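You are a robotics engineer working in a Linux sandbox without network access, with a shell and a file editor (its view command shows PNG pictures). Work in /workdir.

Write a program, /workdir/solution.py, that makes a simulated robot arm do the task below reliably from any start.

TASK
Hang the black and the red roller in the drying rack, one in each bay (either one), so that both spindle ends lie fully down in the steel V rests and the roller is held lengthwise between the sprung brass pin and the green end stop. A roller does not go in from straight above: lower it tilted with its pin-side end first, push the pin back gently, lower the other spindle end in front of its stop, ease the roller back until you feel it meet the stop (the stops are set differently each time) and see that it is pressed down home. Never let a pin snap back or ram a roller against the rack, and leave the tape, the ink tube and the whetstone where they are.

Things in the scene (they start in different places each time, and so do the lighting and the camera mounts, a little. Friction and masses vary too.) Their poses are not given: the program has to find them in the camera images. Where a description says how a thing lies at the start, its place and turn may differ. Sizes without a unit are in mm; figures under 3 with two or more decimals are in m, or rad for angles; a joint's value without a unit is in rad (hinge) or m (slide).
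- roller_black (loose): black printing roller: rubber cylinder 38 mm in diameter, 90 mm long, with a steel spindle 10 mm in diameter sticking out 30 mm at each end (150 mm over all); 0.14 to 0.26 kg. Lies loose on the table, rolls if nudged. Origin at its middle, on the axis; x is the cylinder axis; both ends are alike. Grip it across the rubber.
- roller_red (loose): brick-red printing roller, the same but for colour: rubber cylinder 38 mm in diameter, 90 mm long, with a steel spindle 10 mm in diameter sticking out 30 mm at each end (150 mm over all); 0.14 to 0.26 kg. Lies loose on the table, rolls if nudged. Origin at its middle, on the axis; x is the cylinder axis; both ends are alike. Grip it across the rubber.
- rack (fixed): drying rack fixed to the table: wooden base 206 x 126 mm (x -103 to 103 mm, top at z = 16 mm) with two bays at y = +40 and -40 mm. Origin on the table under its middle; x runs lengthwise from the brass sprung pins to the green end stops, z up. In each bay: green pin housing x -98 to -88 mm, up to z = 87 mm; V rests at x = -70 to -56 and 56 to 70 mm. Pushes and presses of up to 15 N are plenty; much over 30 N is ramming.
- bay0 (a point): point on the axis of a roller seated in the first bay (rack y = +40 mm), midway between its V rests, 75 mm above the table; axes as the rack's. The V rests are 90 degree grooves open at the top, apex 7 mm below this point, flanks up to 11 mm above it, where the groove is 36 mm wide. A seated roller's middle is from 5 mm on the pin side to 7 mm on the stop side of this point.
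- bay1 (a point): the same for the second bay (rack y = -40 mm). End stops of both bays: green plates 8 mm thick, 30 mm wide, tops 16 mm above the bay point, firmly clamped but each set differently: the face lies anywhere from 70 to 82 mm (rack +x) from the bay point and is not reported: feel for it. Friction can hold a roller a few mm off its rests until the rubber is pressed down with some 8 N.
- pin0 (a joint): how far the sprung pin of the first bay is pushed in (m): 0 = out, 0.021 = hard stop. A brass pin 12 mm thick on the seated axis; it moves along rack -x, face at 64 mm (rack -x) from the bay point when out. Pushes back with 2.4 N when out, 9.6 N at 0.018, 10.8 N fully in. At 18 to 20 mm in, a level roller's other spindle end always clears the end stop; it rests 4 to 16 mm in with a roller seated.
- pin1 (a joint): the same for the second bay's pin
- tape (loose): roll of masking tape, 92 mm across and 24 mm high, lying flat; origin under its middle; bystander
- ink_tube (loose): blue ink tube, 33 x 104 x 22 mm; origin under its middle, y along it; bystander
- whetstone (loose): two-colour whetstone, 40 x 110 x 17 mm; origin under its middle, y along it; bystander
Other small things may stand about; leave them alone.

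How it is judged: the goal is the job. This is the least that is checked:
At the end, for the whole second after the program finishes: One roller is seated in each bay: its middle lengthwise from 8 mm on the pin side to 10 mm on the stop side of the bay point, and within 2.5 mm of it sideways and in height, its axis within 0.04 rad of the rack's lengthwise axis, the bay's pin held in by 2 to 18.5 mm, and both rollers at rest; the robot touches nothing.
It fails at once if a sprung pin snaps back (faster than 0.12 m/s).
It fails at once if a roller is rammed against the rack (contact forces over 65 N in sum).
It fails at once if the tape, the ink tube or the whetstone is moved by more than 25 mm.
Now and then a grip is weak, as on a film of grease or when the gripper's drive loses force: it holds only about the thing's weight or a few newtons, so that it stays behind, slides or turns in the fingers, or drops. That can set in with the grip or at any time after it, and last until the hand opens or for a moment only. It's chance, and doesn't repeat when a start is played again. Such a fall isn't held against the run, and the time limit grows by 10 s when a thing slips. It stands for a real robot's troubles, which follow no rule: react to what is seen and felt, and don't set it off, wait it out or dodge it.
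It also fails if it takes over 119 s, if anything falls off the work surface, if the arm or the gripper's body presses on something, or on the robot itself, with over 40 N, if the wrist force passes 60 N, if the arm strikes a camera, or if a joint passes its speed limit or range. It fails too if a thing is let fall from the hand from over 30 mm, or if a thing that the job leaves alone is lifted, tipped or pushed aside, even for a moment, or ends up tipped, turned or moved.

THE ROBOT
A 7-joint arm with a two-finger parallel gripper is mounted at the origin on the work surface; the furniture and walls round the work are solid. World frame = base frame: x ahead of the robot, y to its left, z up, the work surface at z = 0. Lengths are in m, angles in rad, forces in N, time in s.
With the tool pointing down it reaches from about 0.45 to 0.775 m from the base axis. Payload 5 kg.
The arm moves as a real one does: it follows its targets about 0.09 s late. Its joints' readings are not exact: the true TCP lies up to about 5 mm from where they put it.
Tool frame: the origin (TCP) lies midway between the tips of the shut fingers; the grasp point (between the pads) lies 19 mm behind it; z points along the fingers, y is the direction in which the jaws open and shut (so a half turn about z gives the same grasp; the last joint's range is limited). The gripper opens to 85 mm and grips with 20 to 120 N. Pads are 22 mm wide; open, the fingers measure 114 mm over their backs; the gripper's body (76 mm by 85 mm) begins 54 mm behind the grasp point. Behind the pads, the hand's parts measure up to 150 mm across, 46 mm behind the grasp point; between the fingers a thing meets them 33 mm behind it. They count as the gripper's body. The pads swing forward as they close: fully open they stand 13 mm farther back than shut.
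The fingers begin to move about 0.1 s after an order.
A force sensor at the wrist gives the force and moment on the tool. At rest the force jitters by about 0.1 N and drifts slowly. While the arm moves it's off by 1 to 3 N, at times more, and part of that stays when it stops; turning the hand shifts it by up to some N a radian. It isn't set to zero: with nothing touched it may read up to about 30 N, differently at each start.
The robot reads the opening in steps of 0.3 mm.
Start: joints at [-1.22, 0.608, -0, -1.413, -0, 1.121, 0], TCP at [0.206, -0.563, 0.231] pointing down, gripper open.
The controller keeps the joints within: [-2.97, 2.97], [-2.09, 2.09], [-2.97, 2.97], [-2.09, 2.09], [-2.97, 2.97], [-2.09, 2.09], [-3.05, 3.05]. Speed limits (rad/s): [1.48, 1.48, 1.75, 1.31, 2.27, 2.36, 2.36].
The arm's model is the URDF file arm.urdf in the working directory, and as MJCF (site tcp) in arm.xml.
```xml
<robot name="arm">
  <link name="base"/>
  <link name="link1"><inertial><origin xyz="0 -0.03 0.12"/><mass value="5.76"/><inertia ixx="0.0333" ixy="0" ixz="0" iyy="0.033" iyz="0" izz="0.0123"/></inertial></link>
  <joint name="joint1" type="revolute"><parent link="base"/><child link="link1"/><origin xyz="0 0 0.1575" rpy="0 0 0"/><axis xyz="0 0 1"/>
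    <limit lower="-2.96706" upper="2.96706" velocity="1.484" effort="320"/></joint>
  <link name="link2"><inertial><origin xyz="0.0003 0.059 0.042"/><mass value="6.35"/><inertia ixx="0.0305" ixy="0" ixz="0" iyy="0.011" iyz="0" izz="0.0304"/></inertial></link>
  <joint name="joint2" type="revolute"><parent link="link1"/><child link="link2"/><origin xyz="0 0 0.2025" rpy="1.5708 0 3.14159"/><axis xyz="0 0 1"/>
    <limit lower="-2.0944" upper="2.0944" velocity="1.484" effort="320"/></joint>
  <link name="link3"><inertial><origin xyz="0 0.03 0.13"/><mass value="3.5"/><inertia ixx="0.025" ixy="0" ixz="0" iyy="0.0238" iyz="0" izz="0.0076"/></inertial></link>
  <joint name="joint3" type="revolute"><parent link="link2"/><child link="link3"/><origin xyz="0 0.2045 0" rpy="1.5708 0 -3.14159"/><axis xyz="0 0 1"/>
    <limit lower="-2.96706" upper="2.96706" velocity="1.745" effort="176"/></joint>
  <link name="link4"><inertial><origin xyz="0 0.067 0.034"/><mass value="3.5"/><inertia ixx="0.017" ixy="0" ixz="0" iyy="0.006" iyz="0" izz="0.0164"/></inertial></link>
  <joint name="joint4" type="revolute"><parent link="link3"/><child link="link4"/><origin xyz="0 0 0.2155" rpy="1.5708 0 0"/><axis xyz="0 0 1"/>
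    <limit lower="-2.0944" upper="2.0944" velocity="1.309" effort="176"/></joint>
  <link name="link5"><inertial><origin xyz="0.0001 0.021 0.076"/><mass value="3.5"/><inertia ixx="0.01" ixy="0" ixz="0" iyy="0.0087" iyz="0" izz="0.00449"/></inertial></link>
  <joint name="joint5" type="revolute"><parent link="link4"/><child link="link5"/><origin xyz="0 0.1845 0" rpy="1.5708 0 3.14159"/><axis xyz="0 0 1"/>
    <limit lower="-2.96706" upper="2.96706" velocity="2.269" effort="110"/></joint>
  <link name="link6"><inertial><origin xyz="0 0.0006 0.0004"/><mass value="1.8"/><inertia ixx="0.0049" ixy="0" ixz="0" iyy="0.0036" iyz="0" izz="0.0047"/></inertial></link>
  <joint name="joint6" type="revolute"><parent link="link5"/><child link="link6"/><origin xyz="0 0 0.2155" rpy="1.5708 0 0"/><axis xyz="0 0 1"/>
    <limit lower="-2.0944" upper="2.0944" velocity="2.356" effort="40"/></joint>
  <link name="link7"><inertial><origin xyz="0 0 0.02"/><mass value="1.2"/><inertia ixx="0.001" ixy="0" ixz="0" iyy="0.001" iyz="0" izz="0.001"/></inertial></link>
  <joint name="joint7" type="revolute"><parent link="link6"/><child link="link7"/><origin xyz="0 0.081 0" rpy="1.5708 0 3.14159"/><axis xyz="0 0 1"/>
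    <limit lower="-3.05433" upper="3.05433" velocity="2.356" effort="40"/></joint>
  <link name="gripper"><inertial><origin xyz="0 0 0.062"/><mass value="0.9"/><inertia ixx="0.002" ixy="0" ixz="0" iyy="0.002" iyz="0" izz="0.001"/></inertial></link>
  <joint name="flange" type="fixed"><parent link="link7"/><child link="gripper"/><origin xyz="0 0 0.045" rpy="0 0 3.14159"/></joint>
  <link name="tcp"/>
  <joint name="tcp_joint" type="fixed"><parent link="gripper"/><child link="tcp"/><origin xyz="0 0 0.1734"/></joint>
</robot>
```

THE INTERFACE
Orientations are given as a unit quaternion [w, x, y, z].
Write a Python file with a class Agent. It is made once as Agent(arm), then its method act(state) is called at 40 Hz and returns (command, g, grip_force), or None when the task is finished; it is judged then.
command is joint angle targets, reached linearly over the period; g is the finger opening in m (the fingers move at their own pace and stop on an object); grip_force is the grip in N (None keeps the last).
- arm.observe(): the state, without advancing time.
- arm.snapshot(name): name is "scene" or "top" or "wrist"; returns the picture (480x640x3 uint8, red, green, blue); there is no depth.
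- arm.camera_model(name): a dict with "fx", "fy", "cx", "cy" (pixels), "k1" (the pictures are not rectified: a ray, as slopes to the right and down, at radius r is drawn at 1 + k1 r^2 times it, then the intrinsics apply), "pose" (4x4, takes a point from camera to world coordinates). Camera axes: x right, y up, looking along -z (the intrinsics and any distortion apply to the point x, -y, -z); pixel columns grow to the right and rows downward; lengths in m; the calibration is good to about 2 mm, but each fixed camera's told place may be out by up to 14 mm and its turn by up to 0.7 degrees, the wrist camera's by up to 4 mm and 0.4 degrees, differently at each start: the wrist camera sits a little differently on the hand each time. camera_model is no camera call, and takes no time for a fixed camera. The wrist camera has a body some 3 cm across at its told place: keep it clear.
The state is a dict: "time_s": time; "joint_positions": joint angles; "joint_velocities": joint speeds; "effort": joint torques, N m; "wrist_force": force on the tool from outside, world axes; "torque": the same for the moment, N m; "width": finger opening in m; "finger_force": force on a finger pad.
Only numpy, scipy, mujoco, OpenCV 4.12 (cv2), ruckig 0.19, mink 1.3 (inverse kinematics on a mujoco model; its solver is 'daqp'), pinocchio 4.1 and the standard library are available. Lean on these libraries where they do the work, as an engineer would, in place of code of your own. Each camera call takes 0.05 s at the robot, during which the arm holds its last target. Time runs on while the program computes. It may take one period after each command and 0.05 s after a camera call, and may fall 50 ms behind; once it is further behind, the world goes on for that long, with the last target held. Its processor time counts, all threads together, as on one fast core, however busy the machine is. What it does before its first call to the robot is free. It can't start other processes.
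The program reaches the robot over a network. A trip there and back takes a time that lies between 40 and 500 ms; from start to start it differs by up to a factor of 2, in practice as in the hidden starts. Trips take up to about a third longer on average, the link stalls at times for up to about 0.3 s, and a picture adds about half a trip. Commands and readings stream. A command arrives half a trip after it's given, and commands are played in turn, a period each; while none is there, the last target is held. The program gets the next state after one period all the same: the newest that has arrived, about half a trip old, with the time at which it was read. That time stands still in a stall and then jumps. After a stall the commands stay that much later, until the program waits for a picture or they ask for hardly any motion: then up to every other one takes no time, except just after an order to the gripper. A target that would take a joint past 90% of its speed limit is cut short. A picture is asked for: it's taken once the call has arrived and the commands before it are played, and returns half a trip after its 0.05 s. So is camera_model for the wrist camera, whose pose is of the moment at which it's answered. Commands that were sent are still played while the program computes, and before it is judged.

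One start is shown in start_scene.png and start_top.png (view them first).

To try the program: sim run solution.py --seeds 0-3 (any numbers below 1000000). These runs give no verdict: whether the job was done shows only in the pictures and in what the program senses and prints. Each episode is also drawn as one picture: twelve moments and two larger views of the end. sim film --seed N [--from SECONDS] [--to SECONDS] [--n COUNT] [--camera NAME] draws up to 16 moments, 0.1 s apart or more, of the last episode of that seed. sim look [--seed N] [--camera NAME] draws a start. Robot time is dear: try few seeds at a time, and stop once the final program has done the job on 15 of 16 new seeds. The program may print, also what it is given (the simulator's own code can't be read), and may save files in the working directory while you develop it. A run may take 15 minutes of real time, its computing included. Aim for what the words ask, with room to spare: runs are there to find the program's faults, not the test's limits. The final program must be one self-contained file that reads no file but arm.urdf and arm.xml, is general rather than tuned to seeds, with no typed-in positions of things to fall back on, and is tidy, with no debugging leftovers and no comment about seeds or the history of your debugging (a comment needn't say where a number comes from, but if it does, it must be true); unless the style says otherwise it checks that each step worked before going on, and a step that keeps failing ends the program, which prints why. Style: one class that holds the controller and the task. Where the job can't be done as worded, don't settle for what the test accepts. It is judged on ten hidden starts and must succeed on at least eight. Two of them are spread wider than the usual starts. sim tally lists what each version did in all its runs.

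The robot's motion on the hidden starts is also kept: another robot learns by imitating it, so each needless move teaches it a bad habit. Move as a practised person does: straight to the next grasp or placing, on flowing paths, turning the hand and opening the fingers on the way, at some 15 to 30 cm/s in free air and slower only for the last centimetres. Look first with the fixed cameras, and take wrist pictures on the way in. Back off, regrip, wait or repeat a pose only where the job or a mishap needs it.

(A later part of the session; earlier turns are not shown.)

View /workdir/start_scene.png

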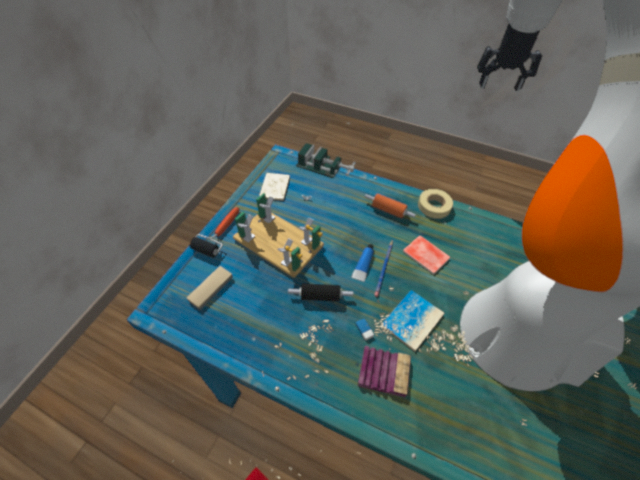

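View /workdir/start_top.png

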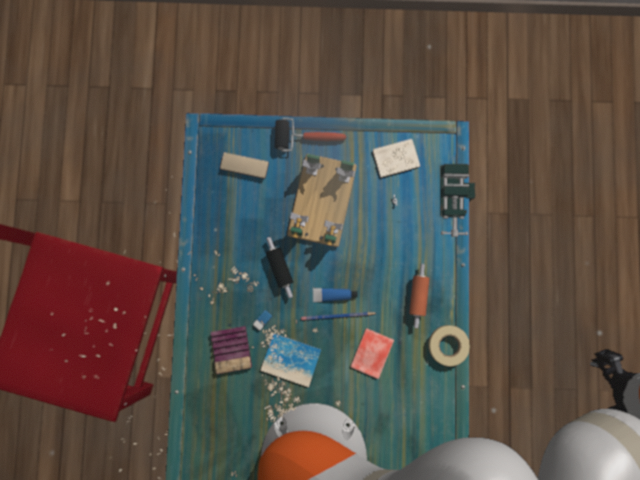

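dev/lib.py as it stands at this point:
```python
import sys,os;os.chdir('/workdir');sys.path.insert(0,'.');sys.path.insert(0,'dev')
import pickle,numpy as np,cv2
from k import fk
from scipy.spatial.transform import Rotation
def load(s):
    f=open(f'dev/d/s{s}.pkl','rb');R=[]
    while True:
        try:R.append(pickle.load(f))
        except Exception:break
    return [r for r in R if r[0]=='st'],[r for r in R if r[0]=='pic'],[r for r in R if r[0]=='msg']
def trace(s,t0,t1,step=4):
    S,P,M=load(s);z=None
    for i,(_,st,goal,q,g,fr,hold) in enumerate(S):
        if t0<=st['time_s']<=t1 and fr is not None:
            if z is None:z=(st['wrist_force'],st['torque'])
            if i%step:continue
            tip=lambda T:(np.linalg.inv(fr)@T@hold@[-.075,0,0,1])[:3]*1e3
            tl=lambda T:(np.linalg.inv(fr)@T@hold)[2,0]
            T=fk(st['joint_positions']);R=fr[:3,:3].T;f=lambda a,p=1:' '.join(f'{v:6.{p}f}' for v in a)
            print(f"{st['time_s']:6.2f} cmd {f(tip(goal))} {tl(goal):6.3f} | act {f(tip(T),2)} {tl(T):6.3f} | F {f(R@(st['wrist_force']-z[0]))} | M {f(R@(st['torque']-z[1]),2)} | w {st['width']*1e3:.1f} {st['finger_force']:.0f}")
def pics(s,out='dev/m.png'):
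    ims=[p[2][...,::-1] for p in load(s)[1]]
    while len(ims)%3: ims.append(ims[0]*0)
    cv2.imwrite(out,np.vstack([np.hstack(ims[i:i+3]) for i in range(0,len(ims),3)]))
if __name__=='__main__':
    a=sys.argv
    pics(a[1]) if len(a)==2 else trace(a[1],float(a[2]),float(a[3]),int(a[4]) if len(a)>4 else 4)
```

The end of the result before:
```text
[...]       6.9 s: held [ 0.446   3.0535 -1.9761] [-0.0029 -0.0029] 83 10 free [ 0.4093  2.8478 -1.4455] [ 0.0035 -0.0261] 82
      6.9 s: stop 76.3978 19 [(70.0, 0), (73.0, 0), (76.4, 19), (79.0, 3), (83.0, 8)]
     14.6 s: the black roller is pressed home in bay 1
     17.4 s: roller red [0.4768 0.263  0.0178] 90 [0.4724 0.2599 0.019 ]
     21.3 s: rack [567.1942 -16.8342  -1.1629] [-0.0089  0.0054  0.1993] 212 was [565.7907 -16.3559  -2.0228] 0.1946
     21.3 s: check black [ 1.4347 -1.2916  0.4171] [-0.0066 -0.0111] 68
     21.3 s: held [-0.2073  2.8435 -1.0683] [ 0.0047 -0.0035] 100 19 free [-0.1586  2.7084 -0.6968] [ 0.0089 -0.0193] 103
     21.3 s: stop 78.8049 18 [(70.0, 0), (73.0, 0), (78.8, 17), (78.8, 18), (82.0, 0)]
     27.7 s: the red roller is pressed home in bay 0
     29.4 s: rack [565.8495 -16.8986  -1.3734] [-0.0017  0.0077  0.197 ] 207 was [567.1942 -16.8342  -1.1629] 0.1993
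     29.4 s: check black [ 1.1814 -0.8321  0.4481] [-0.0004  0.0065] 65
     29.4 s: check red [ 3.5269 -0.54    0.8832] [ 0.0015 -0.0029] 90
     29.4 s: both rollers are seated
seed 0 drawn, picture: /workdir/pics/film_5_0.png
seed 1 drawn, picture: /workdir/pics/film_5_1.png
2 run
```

View /workdir/pics/film_5_0.png

```bash
cd /workdir; python3 dev/lib.py 0 9.8 18 5; echo;  python3 dev/lib.py 0 25.2 33.3 5; echo; python3 dev/lib.py 1 8.3 15.2 5
```

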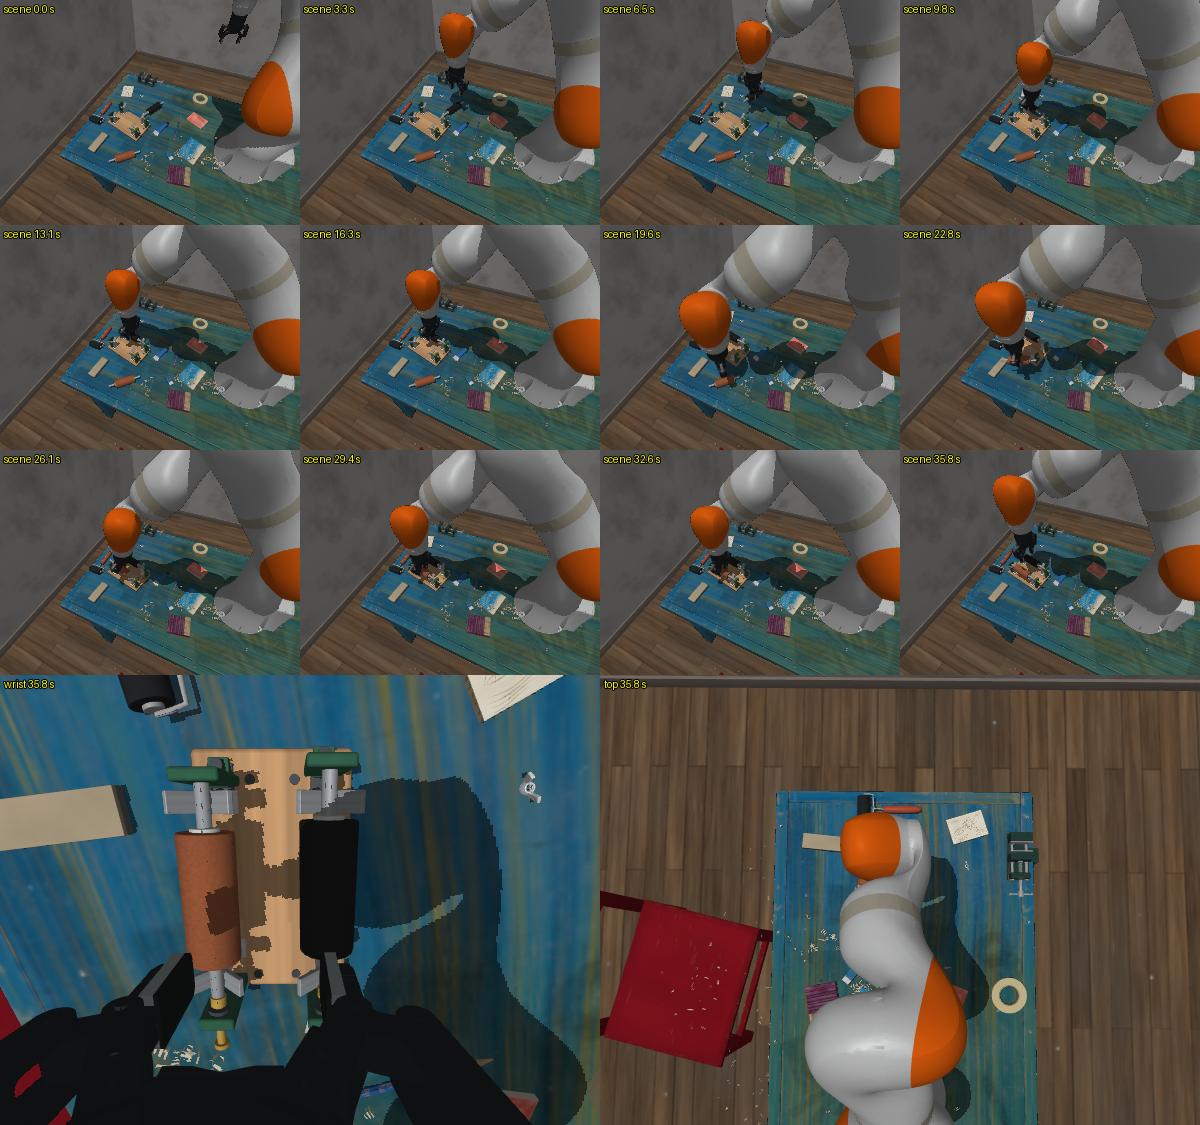

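```text
  9.83 cmd  -58.5    0.0    2.5  0.218 | act -57.38  -0.03  16.68  0.218 | F    0.1    0.8    0.3 | M   0.01   0.01   0.02 | w 36.0 70
  9.97 cmd  -59.5    0.0    2.5  0.218 | act -58.25  -0.02   7.25  0.218 | F   -1.6    0.2   -1.6 | M  -0.01   0.02   0.00 | w 36.0 70
 10.09 cmd  -62.2    0.0    2.5  0.218 | act -58.70  -0.06   2.93  0.218 | F    0.0    0.7   -0.7 | M   0.01   0.04   0.01 | w 36.0 70
 10.22 cmd  -65.3    0.0    2.5  0.218 | act -58.82  -0.02   2.43  0.218 | F   -0.1    0.7    0.1 | M   0.01  -0.01   0.01 | w 36.0 70
 10.32 cmd  -68.3    0.0    2.5  0.218 | act -59.89  -0.05   2.41  0.218 | F    0.7    0.4    0.1 | M   0.00  -0.00   0.01 | w 36.0 70
 10.47 cmd  -70.1    0.0    2.5  0.218 | act -62.99  -0.02   2.42  0.218 | F    0.5    1.0   -0.4 | M   0.01   0.01   0.01 | w 36.0 70
 10.58 cmd  -70.3    0.0    2.5  0.218 | act -65.54  -0.01   2.50  0.219 | F    3.3    0.1    0.5 | M  -0.02  -0.70  -0.00 | w 36.0 70
 10.72 cmd  -70.3    0.0    2.5  0.213 | act -68.40   0.02   2.54  0.219 | F    4.4   -0.1    1.1 | M  -0.02  -0.91   0.01 | w 36.0 70
 10.82 cmd  -70.5    0.0    2.4  0.194 | act -69.63   0.04   2.56  0.219 | F    4.6   -0.1    0.3 | M   0.00  -1.00  -0.00 | w 36.0 70
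 10.97 cmd  -70.7    0.0    2.3  0.171 | act -69.88  -0.01   2.57  0.218 | F    4.9    0.4    0.3 | M  -0.02  -1.04   0.00 | w 36.0 70
 11.07 cmd  -70.9    0.0    2.2  0.147 | act -70.02  -0.02   2.54  0.211 | F    5.1   -0.0    0.1 | M  -0.10  -1.05   0.01 | w 36.0 70
 11.22 cmd  -71.0    0.0    2.1  0.124 | act -70.20  -0.03   2.44  0.190 | F    4.0   -0.1   -0.4 | M  -0.13  -1.10   0.01 | w 36.0 70
 11.35 cmd  -71.1    0.0    2.0  0.100 | act -70.35  -0.02   2.33  0.166 | F    4.3   -0.7    1.0 | M  -0.15  -1.13   0.02 | w 36.0 70
 11.47 cmd  -71.1    0.0    1.9  0.077 | act -70.48  -0.06   2.22  0.144 | F    5.1   -1.0    0.1 | M  -0.19  -1.18   0.02 | w 36.0 70
 11.59 cmd  -71.1    0.0    1.8  0.053 | act -70.59  -0.05   2.14  0.120 | F    4.7   -0.5    1.8 | M  -0.21  -1.22   0.03 | w 36.0 70
 11.72 cmd  -71.1    0.0    1.7  0.030 | act -70.68  -0.07   2.00  0.095 | F    5.6   -1.5    2.7 | M  -0.26  -1.27   0.03 | w 36.0 70
 11.85 cmd  -71.0    0.0    1.5  0.008 | act -70.69  -0.08   1.90  0.072 | F    4.8   -1.9    2.5 | M  -0.32  -1.24   0.04 | w 36.0 70
 11.96 cmd  -70.9    0.0    1.5  0.000 | act -70.70  -0.12   1.79  0.051 | F    5.7   -1.4    2.3 | M  -0.34  -1.21   0.06 | w 36.0 70
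 12.07 cmd  -70.1    0.0    1.5  0.000 | act -70.65  -0.11   1.69  0.029 | F    4.9   -0.9    2.6 | M  -0.30  -1.23   0.05 | w 36.0 70
 12.22 cmd  -68.9    0.0    1.5  0.000 | act -70.53  -0.08   1.55  0.007 | F    4.8   -1.0    3.1 | M  -0.26  -1.25   0.03 | w 36.0 70
 12.35 cmd  -68.3    0.0    1.5  0.000 | act -70.33  -0.10   1.52  0.001 | F    4.1   -0.6    3.1 | M  -0.26  -1.19   0.05 | w 36.0 70
 12.47 cmd  -68.1    0.0    1.5  0.000 | act -69.40  -0.08   1.53  0.001 | F    3.5   -0.5    3.1 | M  -0.21  -1.16   0.01 | w 36.0 70
 12.59 cmd  -68.0    0.0    1.5  0.000 | act -68.36  -0.10   1.53  0.001 | F    3.7   -0.3    2.7 | M  -0.19  -1.11   0.01 | w 36.0 70
 12.72 cmd  -68.0    0.0    1.5  0.000 | act -68.07  -0.06   1.53  0.001 | F    2.0   -0.4    2.9 | M  -0.17  -0.79  -0.03 | w 36.0 70
 12.82 cmd  -68.1    0.0    1.5  0.000 | act -68.05  -0.07   1.51  0.000 | F    0.7   -0.1    3.1 | M  -0.14  -0.48  -0.05 | w 36.0 70
 12.97 cmd  -68.1   -0.0    1.2 -0.000 | act -67.98  -0.06   1.52 -0.000 | F   -0.3   -0.3    3.6 | M  -0.13  -0.30  -0.07 | w 36.0 70
 13.08 cmd  -68.0   -0.0    1.1 -0.000 | act -68.02  -0.07   1.51 -0.000 | F    0.2   -0.2    3.3 | M  -0.12  -0.39  -0.06 | w 36.0 70
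 13.22 cmd  -67.9   -0.0    1.0 -0.000 | act -68.00  -0.05   1.45  0.000 | F    0.8   -0.1    4.1 | M  -0.08  -0.52  -0.06 | w 36.0 70
 13.33 cmd  -67.9    0.0    1.0  0.000 | act -68.00  -0.06   1.22  0.000 | F    0.2   -0.1    4.1 | M  -0.06  -0.47  -0.08 | w 36.0 70
 13.47 cmd  -68.0    0.0    0.8  0.000 | act -67.99  -0.05   1.08 -0.000 | F   -1.2   -0.1    4.4 | M  -0.08  -0.26  -0.08 | w 36.0 70
 13.58 cmd  -68.0    0.0    0.7  0.000 | act -67.95  -0.06   1.06 -0.000 | F   -1.7   -0.1    4.8 | M  -0.09  -0.16  -0.09 | w 36.0 70
 13.71 cmd  -68.0    0.0    0.6  0.000 | act -67.96   0.01   1.02  0.000 | F   -1.2   -0.1    4.9 | M  -0.06  -0.28  -0.08 | w 36.0 70
 13.84 cmd  -67.9    0.0    0.6  0.001 | act -68.01   0.02   0.82  0.000 | F   -0.6    0.2    5.2 | M   0.01  -0.40  -0.07 | w 36.0 70
 13.97 cmd  -68.0    0.0    0.4  0.001 | act -67.97  -0.00   0.71  0.001 | F   -1.3    0.4    5.7 | M   0.04  -0.36  -0.04 | w 36.0 70
 14.09 cmd  -68.0    0.0    0.3  0.001 | act -67.97   0.01   0.63  0.000 | F   -1.6    0.4    5.3 | M   0.01  -0.25  -0.06 | w 36.0 70
 14.22 cmd  -68.0    0.0    0.2  0.001 | act -67.97   0.01   0.58  0.001 | F   -1.8    0.4    5.7 | M   0.00  -0.21  -0.06 | w 36.0 70
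 14.34 cmd  -68.0    0.1    0.1  0.002 | act -68.00   0.06   0.45  0.001 | F   -1.4    0.4    5.8 | M   0.02  -0.31  -0.06 | w 36.0 70
 14.47 cmd  -68.0    0.1    0.0  0.002 | act -67.99   0.02   0.30  0.001 | F   -1.0    0.3    6.2 | M   0.01  -0.38  -0.06 | w 36.0 70
 14.59 cmd  -68.0    0.1   -0.1  0.002 | act -67.99   0.06   0.23  0.001 | F   -1.3    0.3    6.0 | M   0.01  -0.34  -0.05 | w 36.0 70
 14.72 cmd  -68.1    0.1   -0.2  0.002 | act -67.97   0.04   0.16  0.002 | F   -1.5    0.1    6.0 | M   0.01  -0.30  -0.06 | w 36.0 70
 14.83 cmd  -68.1    0.1   -0.3  0.003 | act -67.98   0.09   0.08  0.002 | F   -1.7    0.0    6.1 | M  -0.02  -0.30  -0.07 | w 36.0 70
 14.97 cmd  -68.0    0.1   -0.4  0.003 | act -68.01   0.06  -0.08  0.002 | F   -0.9    0.1    5.7 | M  -0.02  -0.40  -0.05 | w 36.0 70
 15.09 cmd  -68.0    0.1   -0.5  0.003 | act -68.00   0.06  -0.18  0.002 | F   -0.8    0.1    5.8 | M  -0.02  -0.43  -0.03 | w 36.0 70
 15.22 cmd  -68.0    0.1   -0.6  0.003 | act -67.96   0.09  -0.26  0.003 | F   -0.9    0.1    5.7 | M  -0.02  -0.37  -0.05 | w 36.0 70
 15.33 cmd  -68.1    0.1   -0.7  0.003 | act -67.98   0.07  -0.36  0.003 | F   -1.2    0.1    5.6 | M  -0.02  -0.33  -0.07 | w 36.0 70
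 15.45 cmd  -68.0    0.1   -0.8  0.004 | act -67.98   0.08  -0.47  0.003 | F   -1.0    0.1    6.0 | M  -0.03  -0.34  -0.07 | w 36.0 70
 15.58 cmd  -68.0    0.1   -0.9  0.004 | act -67.97   0.08  -0.58  0.003 | F   -0.8   -0.3    6.1 | M  -0.03  -0.37  -0.05 | w 36.0 70
 15.71 cmd  -68.0    0.1   -1.0  0.004 | act -67.98   0.09  -0.67  0.004 | F   -0.6    0.1    6.7 | M  -0.03  -0.35  -0.03 | w 36.0 70
 15.82 cmd  -68.0    0.1   -1.1  0.004 | act -67.97   0.10  -0.73  0.004 | F   -0.9    0.1    6.6 | M  -0.01  -0.30  -0.05 | w 36.0 70
 15.97 cmd  -68.0    0.1   -1.2  0.004 | act -67.98   0.06  -0.84  0.004 | F   -1.4    0.3    7.5 | M  -0.00  -0.21  -0.07 | w 36.0 71
 16.09 cmd  -68.1    0.1   -1.3  0.004 | act -67.98   0.08  -0.92  0.004 | F   -1.4    0.2    7.8 | M  -0.02  -0.21  -0.06 | w 36.0 71
 16.22 cmd  -68.0    0.1   -1.3  0.004 | act -68.00   0.10  -1.00  0.004 | F   -1.2    0.0    7.7 | M  -0.03  -0.22  -0.05 | w 36.0 71
 16.34 cmd  -68.0    0.1   -1.4  0.004 | act -67.97   0.09  -1.07  0.004 | F   -1.1   -0.0    7.9 | M  -0.03  -0.23  -0.03 | w 36.0 71
 16.40 cmd  -68.1    0.1   -1.4  0.004 | act -67.98   0.11  -1.09  0.004 | F   -1.4   -0.1    8.3 | M  -0.03  -0.23  -0.05 | w 36.0 71
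 16.59 cmd  -68.1    0.1   -1.5  0.004 | act -67.95   0.12  -1.17  0.004 | F   -1.9   -0.1   10.3 | M  -0.04  -0.07  -0.07 | w 36.0 71
 16.72 cmd  -68.1    0.1   -1.5  0.005 | act -67.96   0.12  -1.20  0.004 | F   -2.4    0.1   11.9 | M  -0.05   0.00  -0.07 | w 36.0 71
 16.83 cmd  -68.1    0.1   -1.5  0.005 | act -67.97   0.10  -1.23  0.004 | F   -2.4   -0.1   12.2 | M  -0.07   0.01  -0.08 | w 36.0 71
 16.97 cmd  -68.1    0.1   -1.6  0.005 | act -67.98   0.12  -1.26  0.005 | F   -2.1   -0.3   12.3 | M  -0.08  -0.06  -0.06 | w 36.0 71
 17.09 cmd  -68.1    0.1   -1.6  0.005 | act -67.99   0.10  -1.26  0.005 | F   -1.7   -0.2   12.5 | M  -0.08  -0.10  -0.05 | w 36.0 71
 17.22 cmd  -68.2    0.1   -1.7  0.005 | act -67.99   0.13  -1.29  0.005 | F   -1.9   -0.2   13.0 | M  -0.08  -0.07  -0.08 | w 36.0 71
 17.32 cmd  -68.2    0.1   -1.7  0.005 | act -67.97   0.11  -1.31  0.005 | F   -2.3   -0.2   14.1 | M  -0.08  -0.01  -0.08 | w 36.0 71
 17.47 cmd  -68.2    0.1   -1.6  0.005 | act -67.99   0.12  -1.34  0.005 | F   -2.3   -0.5   14.9 | M  -0.08   0.02  -0.07 | w 36.0 71
 17.57 cmd  -68.2    0.1    1.4  0.005 | act -67.99   0.10  -1.36  0.005 | F   -2.2   -0.3   14.5 | M  -0.09  -0.02  -0.07 | w 36.0 71
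 17.72 cmd  -68.3    0.1   15.5  0.005 | act -68.16   0.08  -1.64  0.005 | F   -0.8    0.3    2.7 | M   0.02  -0.44  -0.06 | w 51.7 0
 17.82 cmd  -68.4    0.2   37.7  0.005 | act -68.22   0.10  -1.53  0.005 | F   -0.5    0.1    2.4 | M   0.02  -0.45  -0.06 | w 58.1 0
 17.97 cmd  -71.3    3.0   57.9  0.005 | act -68.38   0.07   3.93  0.004 | F   -0.4    1.5    2.2 | M   0.03  -0.46  -0.07 | w 58.1 0

 25.31 cmd  -61.1   -0.0    2.5  0.218 | act -57.52  -0.03  14.80  0.218 | F   -0.4    0.3   -0.2 | M   0.01  -0.01  -0.00 | w 36.0 70
 25.43 cmd  -64.1   -0.0    2.5  0.218 | act -58.30  -0.06   6.35  0.218 | F   -0.7    0.7   -1.7 | M  -0.00   0.00  -0.01 | w 36.0 70
 25.56 cmd  -67.2   -0.0    2.5  0.218 | act -58.65  -0.10   2.76  0.218 | F   -0.4    0.4   -1.1 | M  -0.01   0.01  -0.01 | w 36.0 70
 25.69 cmd  -70.3   -0.0    2.5  0.218 | act -59.11  -0.05   2.42  0.218 | F   -0.5    0.2   -0.2 | M  -0.01  -0.04  -0.01 | w 36.0 70
 25.81 cmd  -73.3   -0.0    2.5  0.218 | act -61.11  -0.08   2.39  0.218 | F   -0.3    0.2   -0.4 | M  -0.01  -0.01  -0.01 | w 36.0 70
 25.93 cmd  -76.3   -0.0    2.5  0.218 | act -64.02  -0.04   2.43  0.218 | F   -0.1    0.3   -0.4 | M  -0.00  -0.02  -0.01 | w 36.0 70
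 26.05 cmd  -77.6   -0.0    2.5  0.218 | act -66.59  -0.01   2.51  0.219 | F    3.1   -0.2   -0.0 | M  -0.06  -0.75  -0.00 | w 36.0 70
 26.19 cmd  -77.7   -0.0    2.5  0.218 | act -69.94   0.01   2.54  0.219 | F    4.0   -0.4   -0.9 | M  -0.10  -1.02  -0.01 | w 36.0 70
 26.29 cmd  -77.8   -0.0    2.5  0.210 | act -72.31  -0.01   2.56  0.219 | F    5.2    0.1   -0.6 | M  -0.11  -1.21  -0.01 | w 36.0 70
 26.43 cmd  -78.0   -0.0    2.4  0.189 | act -75.35   0.04   2.60  0.219 | F    6.6   -0.8   -0.3 | M  -0.14  -1.45  -0.01 | w 36.0 70
 26.56 cmd  -78.2   -0.0    2.3  0.166 | act -76.91   0.07   2.65  0.220 | F    7.0   -0.0   -0.1 | M  -0.11  -1.58  -0.01 | w 36.0 70
 26.68 cmd  -78.4   -0.0    2.2  0.143 | act -77.13   0.01   2.64  0.218 | F    6.7   -0.4    0.0 | M  -0.19  -1.60   0.00 | w 36.0 70
 26.81 cmd  -78.5    0.0    2.1  0.119 | act -77.33  -0.00   2.58  0.205 | F    6.8   -1.1   -0.2 | M  -0.23  -1.64   0.00 | w 36.0 70
 26.92 cmd  -78.6   -0.0    2.0  0.096 | act -77.46  -0.03   2.47  0.186 | F    7.2   -0.3    0.1 | M  -0.24  -1.68   0.00 | w 36.0 70
 26.92 cmd  -78.6   -0.0    1.9  0.072 | act -77.46  -0.03   2.47  0.186 | F    7.2   -0.3    0.1 | M  -0.24  -1.68   0.00 | w 36.0 70
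 27.18 cmd  -78.6   -0.0    1.7  0.048 | act -77.79  -0.05   2.25  0.136 | F    7.3   -1.1    1.5 | M  -0.28  -1.77   0.01 | w 36.0 70
 27.31 cmd  -78.5   -0.0    1.6  0.025 | act -77.82  -0.07   2.15  0.120 | F    7.6   -0.9    0.4 | M  -0.34  -1.78   0.01 | w 36.0 70
 27.43 cmd  -78.5   -0.0    1.5  0.005 | act -77.90  -0.07   2.09  0.100 | F    7.5   -1.5    1.8 | M  -0.36  -1.79   0.03 | w 36.0 70
 27.55 cmd  -78.3   -0.0    1.5  0.000 | act -77.95  -0.11   1.97  0.078 | F    7.2   -0.8    1.3 | M  -0.39  -1.77   0.04 | w 36.0 70
 27.68 cmd  -77.4   -0.0    1.5 -0.000 | act -77.93  -0.11   1.86  0.055 | F    6.5   -1.5    1.4 | M  -0.42  -1.76   0.05 | w 36.0 70
 27.79 cmd  -76.1   -0.0    1.5 -0.000 | act -77.89  -0.12   1.74  0.033 | F    6.7   -1.5    2.7 | M  -0.47  -1.76   0.07 | w 36.0 70
 27.93 cmd  -75.7   -0.0    1.5 -0.000 | act -77.79  -0.15   1.61  0.011 | F    7.3   -2.3    2.5 | M  -0.47  -1.76   0.08 | w 36.0 70
 28.06 cmd  -75.4   -0.0    1.5 -0.000 | act -77.63  -0.18   1.56  0.002 | F    6.9   -2.1    3.2 | M  -0.49  -1.73   0.09 | w 36.0 70
 28.18 cmd  -75.2    0.0    1.5 -0.000 | act -76.85  -0.15   1.60  0.002 | F    6.2   -2.1    2.6 | M  -0.50  -1.68   0.09 | w 36.0 70
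 28.31 cmd  -75.3   -0.0    1.5 -0.000 | act -76.10  -0.16   1.58  0.000 | F   -1.2   -1.6    5.2 | M  -0.41  -0.19   0.01 | w 36.0 71
 28.42 cmd  -75.7   -0.0    1.5 -0.000 | act -75.99  -0.12   1.57 -0.001 | F   -4.5   -1.5    6.3 | M  -0.38   0.46  -0.03 | w 36.0 71
 28.42 cmd  -75.7   -0.0    1.5 -0.000 | act -75.99  -0.12   1.57 -0.001 | F   -4.5   -1.5    6.3 | M  -0.38   0.46  -0.03 | w 36.0 71
 28.69 cmd  -75.7   -0.0    1.5 -0.000 | act -75.89  -0.12   1.53 -0.002 | F   -7.3   -1.1    6.4 | M  -0.31   1.04  -0.07 | w 36.0 71
 28.80 cmd  -76.0    0.0    1.2 -0.000 | act -75.87  -0.13   1.51 -0.001 | F   -6.9   -0.9    6.1 | M  -0.27   1.00  -0.07 | w 36.0 71
 28.93 cmd  -76.0    0.0    1.0 -0.000 | act -75.96  -0.06   1.52 -0.001 | F   -4.5   -0.3    4.5 | M  -0.17   0.50  -0.06 | w 36.0 71
 29.06 cmd  -75.7    0.1    0.9 -0.000 | act -75.99  -0.04   1.51 -0.001 | F   -3.6   -0.1    3.8 | M  -0.12   0.30  -0.05 | w 36.0 71
 29.18 cmd  -75.5    0.0    1.0 -0.000 | act -76.04  -0.04   1.37 -0.000 | F   -2.4   -0.8    6.9 | M  -0.21   0.06  -0.07 | w 36.0 71
 29.29 cmd  -75.5    0.0    1.0  0.000 | act -76.05  -0.02   1.17 -0.000 | F   -2.7   -0.8    6.9 | M  -0.21   0.10  -0.10 | w 36.0 71
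 29.43 cmd  -75.9    0.0    0.9  0.000 | act -75.97  -0.09   1.04 -0.001 | F   -5.7   -1.3    7.5 | M  -0.33   0.67  -0.13 | w 36.0 71
 29.56 cmd  -76.3    0.0    0.7  0.000 | act -75.94  -0.09   1.04 -0.001 | F   -6.9   -1.3    7.4 | M  -0.34   0.90  -0.13 | w 36.0 71
 29.68 cmd  -76.3    0.0    0.6  0.000 | act -75.98  -0.03   1.03 -0.001 | F   -4.4   -0.7    5.4 | M  -0.22   0.39  -0.11 | w 36.0 71
 29.80 cmd  -75.9    0.1    0.4  0.000 | act -76.07  -0.00   0.95 -0.000 | F   -1.6   -0.1    6.4 | M  -0.13  -0.18  -0.03 | w 36.0 71
 29.93 cmd  -75.6    0.1    0.5  0.000 | act -76.15   0.03   0.83  0.001 | F    0.1   -0.2    7.9 | M  -0.16  -0.51  -0.02 | w 36.0 71
 30.05 cmd  -75.6    0.1    0.5  0.001 | act -76.08   0.04   0.71  0.001 | F   -1.6   -0.5    7.4 | M  -0.20  -0.19  -0.13 | w 36.0 71
 30.15 cmd  -76.0    0.1    0.4  0.001 | act -76.03   0.01   0.57 -0.000 | F   -4.5   -1.3    8.1 | M  -0.32   0.35  -0.15 | w 36.0 71
 30.15 cmd  -76.0    0.1    0.4  0.001 | act -76.03   0.01   0.57 -0.000 | F   -4.5   -1.3    8.1 | M  -0.32   0.35  -0.15 | w 36.0 71
 30.43 cmd  -76.5    0.0    0.2  0.001 | act -75.94  -0.01   0.58 -0.001 | F   -6.4   -1.4    8.4 | M  -0.39   0.74  -0.17 | w 36.0 71
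 30.56 cmd  -76.5    0.1    0.1  0.001 | act -75.96   0.00   0.58 -0.000 | F   -4.8   -1.2    8.0 | M  -0.31   0.43  -0.13 | w 36.0 71
 30.68 cmd  -76.1    0.1   -0.0  0.001 | act -76.05   0.05   0.51  0.001 | F   -2.1   -0.2    7.2 | M  -0.13  -0.12  -0.02 | w 36.0 71
 30.81 cmd  -75.7    0.2   -0.0  0.001 | act -76.15   0.06   0.44  0.001 | F    1.1    0.1    7.4 | M  -0.08  -0.78  -0.01 | w 36.0 71
 30.93 cmd  -75.6    0.2   -0.0  0.001 | act -76.12   0.06   0.30  0.002 | F    0.3   -0.3    8.6 | M  -0.14  -0.62  -0.08 | w 36.0 71
 31.06 cmd  -76.1    0.1   -0.1  0.002 | act -76.07   0.05   0.16  0.001 | F   -3.7   -1.3    9.3 | M  -0.33   0.17  -0.18 | w 36.0 71
 31.18 cmd  -76.6    0.1   -0.2  0.002 | act -75.98   0.04   0.10  0.000 | F   -6.4   -1.9    9.8 | M  -0.47   0.71  -0.20 | w 36.0 71
 31.32 cmd  -76.6    0.1   -0.3  0.002 | act -76.01   0.06   0.03  0.001 | F   -3.6   -1.1    8.5 | M  -0.31   0.18  -0.12 | w 36.0 71
 31.43 cmd  -76.1    0.1   -0.5  0.002 | act -76.13   0.13  -0.01  0.002 | F    0.6   -0.1    6.6 | M  -0.06  -0.70  -0.03 | w 36.0 71
 31.56 cmd  -75.6    0.2   -0.6  0.002 | act -76.21   0.14  -0.11  0.003 | F    2.9    0.4    6.8 | M   0.01  -1.17  -0.00 | w 36.0 71
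 31.68 cmd  -75.6    0.2   -0.6  0.002 | act -76.15   0.15  -0.15  0.003 | F    0.3   -0.3    9.3 | M  -0.15  -0.63  -0.09 | w 36.0 71
 31.81 cmd  -76.2    0.2   -0.6  0.003 | act -76.02   0.12  -0.27  0.002 | F   -6.0   -2.0   14.5 | M  -0.49   0.60  -0.17 | w 36.0 71
 31.82 cmd  -76.3    0.1   -0.5  0.003 | act -76.03   0.08  -0.28  0.002 | F   -6.2   -2.1   14.9 | M  -0.52   0.69  -0.18 | w 36.0 71
 32.06 cmd  -76.7    0.1   -0.5  0.003 | act -75.94   0.11  -0.28  0.002 | F   -7.6   -2.5   15.9 | M  -0.59   0.91  -0.15 | w 36.0 72
 32.17 cmd  -76.9    0.0   -0.6  0.003 | act -75.94   0.12  -0.29  0.002 | F   -6.9   -2.3   15.5 | M  -0.56   0.80  -0.10 | w 36.0 72
 32.30 cmd  -76.4    0.1   -0.8  0.003 | act -76.09   0.16  -0.33  0.003 | F   -0.9   -0.5    9.8 | M  -0.18  -0.39  -0.04 | w 36.0 71
 32.41 cmd  -75.7    0.2   -1.0  0.003 | act -76.18   0.16  -0.35  0.003 | F    2.3    0.7    6.8 | M   0.02  -1.06  -0.02 | w 36.0 71
 32.56 cmd  -75.5    0.3   -1.1  0.004 | act -76.22   0.15  -0.42  0.004 | F    3.5    0.8    7.2 | M   0.05  -1.32  -0.09 | w 36.0 71
 32.68 cmd  -75.9    0.3   -1.0  0.004 | act -76.11   0.13  -0.46  0.003 | F   -4.8   -2.0   18.1 | M  -0.45   0.37  -0.13 | w 36.0 72
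 32.82 cmd  -75.9    0.3   -1.0  0.004 | act -75.94   0.16  -0.50  0.002 | F  -11.9   -4.0   26.1 | M  -0.84   1.79  -0.10 | w 36.0 73
 32.92 cmd  -75.9    0.3   -0.6  0.004 | act -75.92   0.21  -0.53  0.002 | F  -11.1   -3.8   26.0 | M  -0.83   1.60  -0.03 | w 36.0 73
 33.07 cmd  -75.9    0.2    6.2  0.004 | act -75.88   0.25  -0.88  0.004 | F   -0.6    0.4    2.3 | M   0.01  -0.47  -0.08 | w 43.2 0
 33.17 cmd  -75.9    0.1   24.6  0.004 | act -75.88   0.28  -0.99  0.004 | F   -0.5    0.5    2.5 | M   0.02  -0.47  -0.08 | w 57.5 0
 33.30 cmd  -76.2   -0.8   47.6  0.003 | act -75.93   0.24   0.11  0.003 | F   -0.0    1.1    1.5 | M   0.02  -0.49  -0.08 | w 58.1 0

  8.34 cmd  -58.9    0.0    2.5  0.218 | act -58.01   0.03   9.35  0.218 | F    0.5   -0.5   -0.6 | M  -0.00   0.00  -0.00 | w 36.0 70
  8.47 cmd  -61.1    0.0    2.5  0.218 | act -58.58   0.07   3.55  0.218 | F    0.6    0.4   -1.0 | M  -0.01   0.01   0.00 | w 36.0 70
  8.59 cmd  -64.1    0.0    2.5  0.218 | act -58.64   0.04   2.48  0.218 | F    0.6    0.4    0.2 | M  -0.00  -0.02   0.01 | w 36.0 70
  8.72 cmd  -67.2    0.0    2.5  0.218 | act -59.28   0.04   2.43  0.218 | F    0.7    0.3    0.1 | M   0.00  -0.03  -0.01 | w 36.0 70
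  8.84 cmd  -70.3   -0.0    2.5  0.218 | act -61.62   0.05   2.43  0.218 | F    0.8   -0.3    0.6 | M  -0.01  -0.02  -0.00 | w 36.0 70
  8.97 cmd  -73.3    0.0    2.5  0.218 | act -64.40   0.00   2.49  0.219 | F    3.5    0.4    0.2 | M   0.06  -0.66  -0.02 | w 36.0 70
  9.07 cmd  -75.5   -0.0    2.5  0.218 | act -66.91  -0.00   2.55  0.219 | F    4.7    0.4    0.2 | M   0.09  -0.85  -0.02 | w 36.0 70
  9.22 cmd  -75.9    0.0    2.5  0.218 | act -70.26   0.01   2.58  0.219 | F    6.3    0.9    1.1 | M   0.13  -1.14  -0.03 | w 36.0 70
  9.34 cmd  -75.9   -0.0    2.5  0.215 | act -73.13  -0.02   2.62  0.219 | F    6.7    1.1    0.6 | M   0.18  -1.36  -0.03 | w 36.0 70
  9.46 cmd  -76.1    0.0    2.4  0.199 | act -74.84  -0.03   2.64  0.220 | F    7.5    1.2    0.2 | M   0.17  -1.48  -0.04 | w 36.0 70
  9.58 cmd  -76.3    0.0    2.3  0.175 | act -75.28  -0.02   2.66  0.219 | F    7.8    1.2    0.9 | M   0.16  -1.53  -0.03 | w 36.0 70
  9.72 cmd  -76.5   -0.0    2.2  0.152 | act -75.44   0.02   2.62  0.211 | F    7.9    1.3    1.3 | M   0.22  -1.55  -0.04 | w 36.0 70
  9.84 cmd  -76.6    0.0    2.1  0.129 | act -75.56  -0.01   2.54  0.193 | F    7.8    0.6    1.5 | M   0.14  -1.58  -0.04 | w 36.0 70
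  9.96 cmd  -76.7    0.0    2.0  0.105 | act -75.72  -0.02   2.42  0.172 | F    7.6    0.6    0.6 | M   0.07  -1.60  -0.03 | w 36.0 70
 10.08 cmd  -76.8    0.0    1.9  0.082 | act -75.84  -0.02   2.33  0.152 | F    9.0    0.1    1.3 | M   0.03  -1.63  -0.03 | w 36.0 70
 10.22 cmd  -76.8    0.0    1.8  0.058 | act -75.93  -0.07   2.23  0.127 | F    8.7   -0.7    2.0 | M  -0.03  -1.64  -0.01 | w 36.0 70
 10.34 cmd  -76.7    0.0    1.7  0.034 | act -76.02  -0.09   2.11  0.104 | F    8.8   -0.9    1.9 | M  -0.08  -1.65   0.00 | w 36.0 70
 10.47 cmd  -76.7    0.0    1.6  0.012 | act -76.06  -0.08   2.01  0.080 | F    8.6   -0.4    2.1 | M  -0.13  -1.65   0.02 | w 36.0 70
 10.59 cmd  -76.6    0.0    1.5  0.001 | act -76.05  -0.10   1.91  0.057 | F    8.7   -0.7    1.8 | M  -0.19  -1.57   0.04 | w 36.0 70
 10.72 cmd  -76.0    0.0    1.5  0.000 | act -76.04  -0.13   1.78  0.033 | F    7.6   -1.2    2.7 | M  -0.24  -1.57   0.06 | w 36.0 70
 10.84 cmd  -74.7    0.0    1.5  0.000 | act -75.95  -0.14   1.65  0.012 | F    8.1   -0.4    3.0 | M  -0.28  -1.58   0.09 | w 36.0 70
 10.96 cmd  -74.0    0.0    1.5  0.000 | act -75.86  -0.13   1.58  0.003 | F    7.9   -0.5    4.8 | M  -0.21  -1.47   0.11 | w 36.0 70
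 11.09 cmd  -73.8    0.0    1.5  0.000 | act -75.19  -0.09   1.67  0.002 | F    6.4   -0.3    4.8 | M  -0.13  -1.27   0.19 | w 36.0 70
 11.19 cmd  -73.6    0.0    1.5  0.000 | act -74.24  -0.11   1.66  0.001 | F    6.2   -0.1    5.0 | M  -0.15  -1.20   0.20 | w 36.0 70
 11.31 cmd  -73.5    0.0    1.5  0.000 | act -73.52  -0.10   1.65  0.001 | F    5.8   -0.4    4.8 | M  -0.15  -1.10   0.21 | w 36.0 70
 11.47 cmd  -73.5    0.0    1.5  0.000 | act -73.38  -0.07   1.65  0.001 | F    3.0   -0.5    5.2 | M  -0.09  -0.52   0.14 | w 36.0 70
 11.58 cmd  -73.6   -0.0    1.3 -0.000 | act -73.37  -0.06   1.63  0.000 | F    1.6   -0.4    6.3 | M  -0.10  -0.27   0.11 | w 36.0 70
 11.70 cmd  -73.6   -0.0    1.1 -0.000 | act -73.34  -0.07   1.63  0.000 | F    1.3   -0.5    6.1 | M  -0.08  -0.22   0.10 | w 36.0 70
 11.84 cmd  -73.4   -0.0    1.0 -0.000 | act -73.31  -0.08   1.62  0.001 | F    2.6   -0.8    5.8 | M  -0.14  -0.51   0.09 | w 36.0 70
 11.97 cmd  -73.3   -0.0    1.0 -0.000 | act -73.34  -0.07   1.45  0.001 | F    2.8   -0.6    6.8 | M  -0.07  -0.53   0.06 | w 36.0 71
 12.09 cmd  -73.4    0.0    1.0 -0.000 | act -73.32  -0.04   1.28  0.000 | F    1.3   -0.1    7.5 | M  -0.01  -0.27   0.04 | w 36.0 71
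 12.21 cmd  -73.5    0.0    0.8  0.000 | act -73.30   0.00   1.21  0.000 | F   -0.4    0.4    8.0 | M   0.06   0.04   0.06 | w 36.0 71
 12.33 cmd  -73.5    0.1    0.7  0.000 | act -73.29  -0.02   1.20 -0.000 | F   -0.6    0.2    8.0 | M   0.07   0.08   0.09 | w 36.0 71
 12.46 cmd  -73.4    0.1    0.6  0.000 | act -73.28  -0.03   1.13  0.000 | F    0.3    0.1    8.4 | M   0.03  -0.15   0.08 | w 36.0 71
 12.58 cmd  -73.3    0.1    0.6  0.000 | act -73.30  -0.01   1.00  0.000 | F    0.9    0.1    9.0 | M  -0.01  -0.26   0.06 | w 36.0 71
 12.70 cmd  -73.4    0.1    0.5  0.000 | act -73.30   0.03   0.91  0.000 | F    0.2    0.3    9.2 | M   0.01  -0.17   0.04 | w 36.0 71
 12.84 cmd  -73.5    0.1    0.4  0.001 | act -73.27   0.05   0.83  0.000 | F   -0.8    0.5    9.3 | M   0.04   0.05   0.05 | w 36.0 71
 12.97 cmd  -73.5    0.1    0.3  0.001 | act -73.26   0.04   0.79  0.000 | F   -0.9    0.5    9.3 | M   0.04   0.04   0.07 | w 36.0 71
 13.09 cmd  -73.4    0.1    0.3  0.001 | act -73.29   0.06   0.69  0.001 | F   -0.3    0.5   10.3 | M  -0.00  -0.07   0.08 | w 36.0 71
 13.22 cmd  -73.3    0.1    0.2  0.001 | act -73.30   0.07   0.58  0.001 | F   -0.0   -0.1   10.8 | M  -0.03  -0.15   0.05 | w 36.0 71
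 13.32 cmd  -73.4    0.2    0.1  0.001 | act -73.28   0.10   0.52  0.001 | F   -0.3    0.2   10.2 | M  -0.01  -0.09   0.04 | w 36.0 71
 13.46 cmd  -73.5    0.2   -0.0  0.002 | act -73.28   0.09   0.47  0.001 | F   -0.9    0.2   10.3 | M  -0.01   0.03   0.05 | w 36.0 71
 13.59 cmd  -73.5    0.2   -0.1  0.002 | act -73.26   0.10   0.41  0.001 | F   -0.9    0.1   10.4 | M  -0.01   0.01   0.06 | w 36.0 71
 13.70 cmd  -73.4    0.2   -0.1  0.002 | act -73.28   0.10   0.31  0.002 | F   -0.8    0.1   11.2 | M  -0.04  -0.04   0.07 | w 36.0 71
 13.84 cmd  -73.4    0.2   -0.1  0.002 | act -73.28   0.11   0.26  0.002 | F   -0.6   -0.0   12.4 | M  -0.07  -0.04   0.05 | w 36.0 71
 13.96 cmd  -73.5    0.2   -0.2  0.002 | act -73.27   0.09   0.22  0.002 | F   -1.3    0.2   13.2 | M  -0.05   0.07   0.04 | w 36.0 71
 14.08 cmd  -73.5    0.3   -0.3  0.002 | act -73.28   0.11   0.20  0.002 | F   -1.7    0.3   14.0 | M  -0.02   0.19   0.06 | w 36.0 71
 14.21 cmd  -73.6    0.3   -0.3  0.002 | act -73.26   0.11   0.18  0.002 | F   -1.9    0.2   14.8 | M  -0.04   0.21   0.07 | w 36.0 71
 14.34 cmd  -73.5    0.3   -0.3  0.003 | act -73.30   0.12   0.11  0.003 | F   -1.5    0.1   15.2 | M  -0.10   0.10   0.06 | w 36.0 71
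 14.45 cmd  -73.5    0.3   -0.4  0.003 | act -73.30   0.12   0.09  0.003 | F   -1.4   -0.2   15.5 | M  -0.13   0.05   0.07 | w 36.0 71
 14.58 cmd  -73.5    0.3   -0.4  0.003 | act -73.30   0.10   0.07  0.003 | F   -1.4   -0.0   15.5 | M  -0.12   0.07   0.05 | w 36.0 71
 14.71 cmd  -73.5    0.3   -0.4  0.003 | act -73.30   0.13   0.05  0.003 | F   -1.6    0.1   16.1 | M  -0.09   0.16   0.09 | w 36.0 72
 14.84 cmd  -73.6    0.3    0.6  0.003 | act -73.30   0.14   0.00  0.003 | F   -1.6    0.1   16.8 | M  -0.08   0.15   0.11 | w 36.0 72
 14.96 cmd  -73.6    0.3   10.5  0.003 | act -73.42   0.21  -0.24  0.003 | F    0.4    0.2    1.3 | M  -0.01  -0.30   0.00 | w 41.8 0
 15.09 cmd  -73.8    0.2   31.8  0.003 | act -73.59   0.30  -0.37  0.003 | F    1.0   -0.1    1.6 | M  -0.03  -0.32   0.00 | w 57.8 0
```

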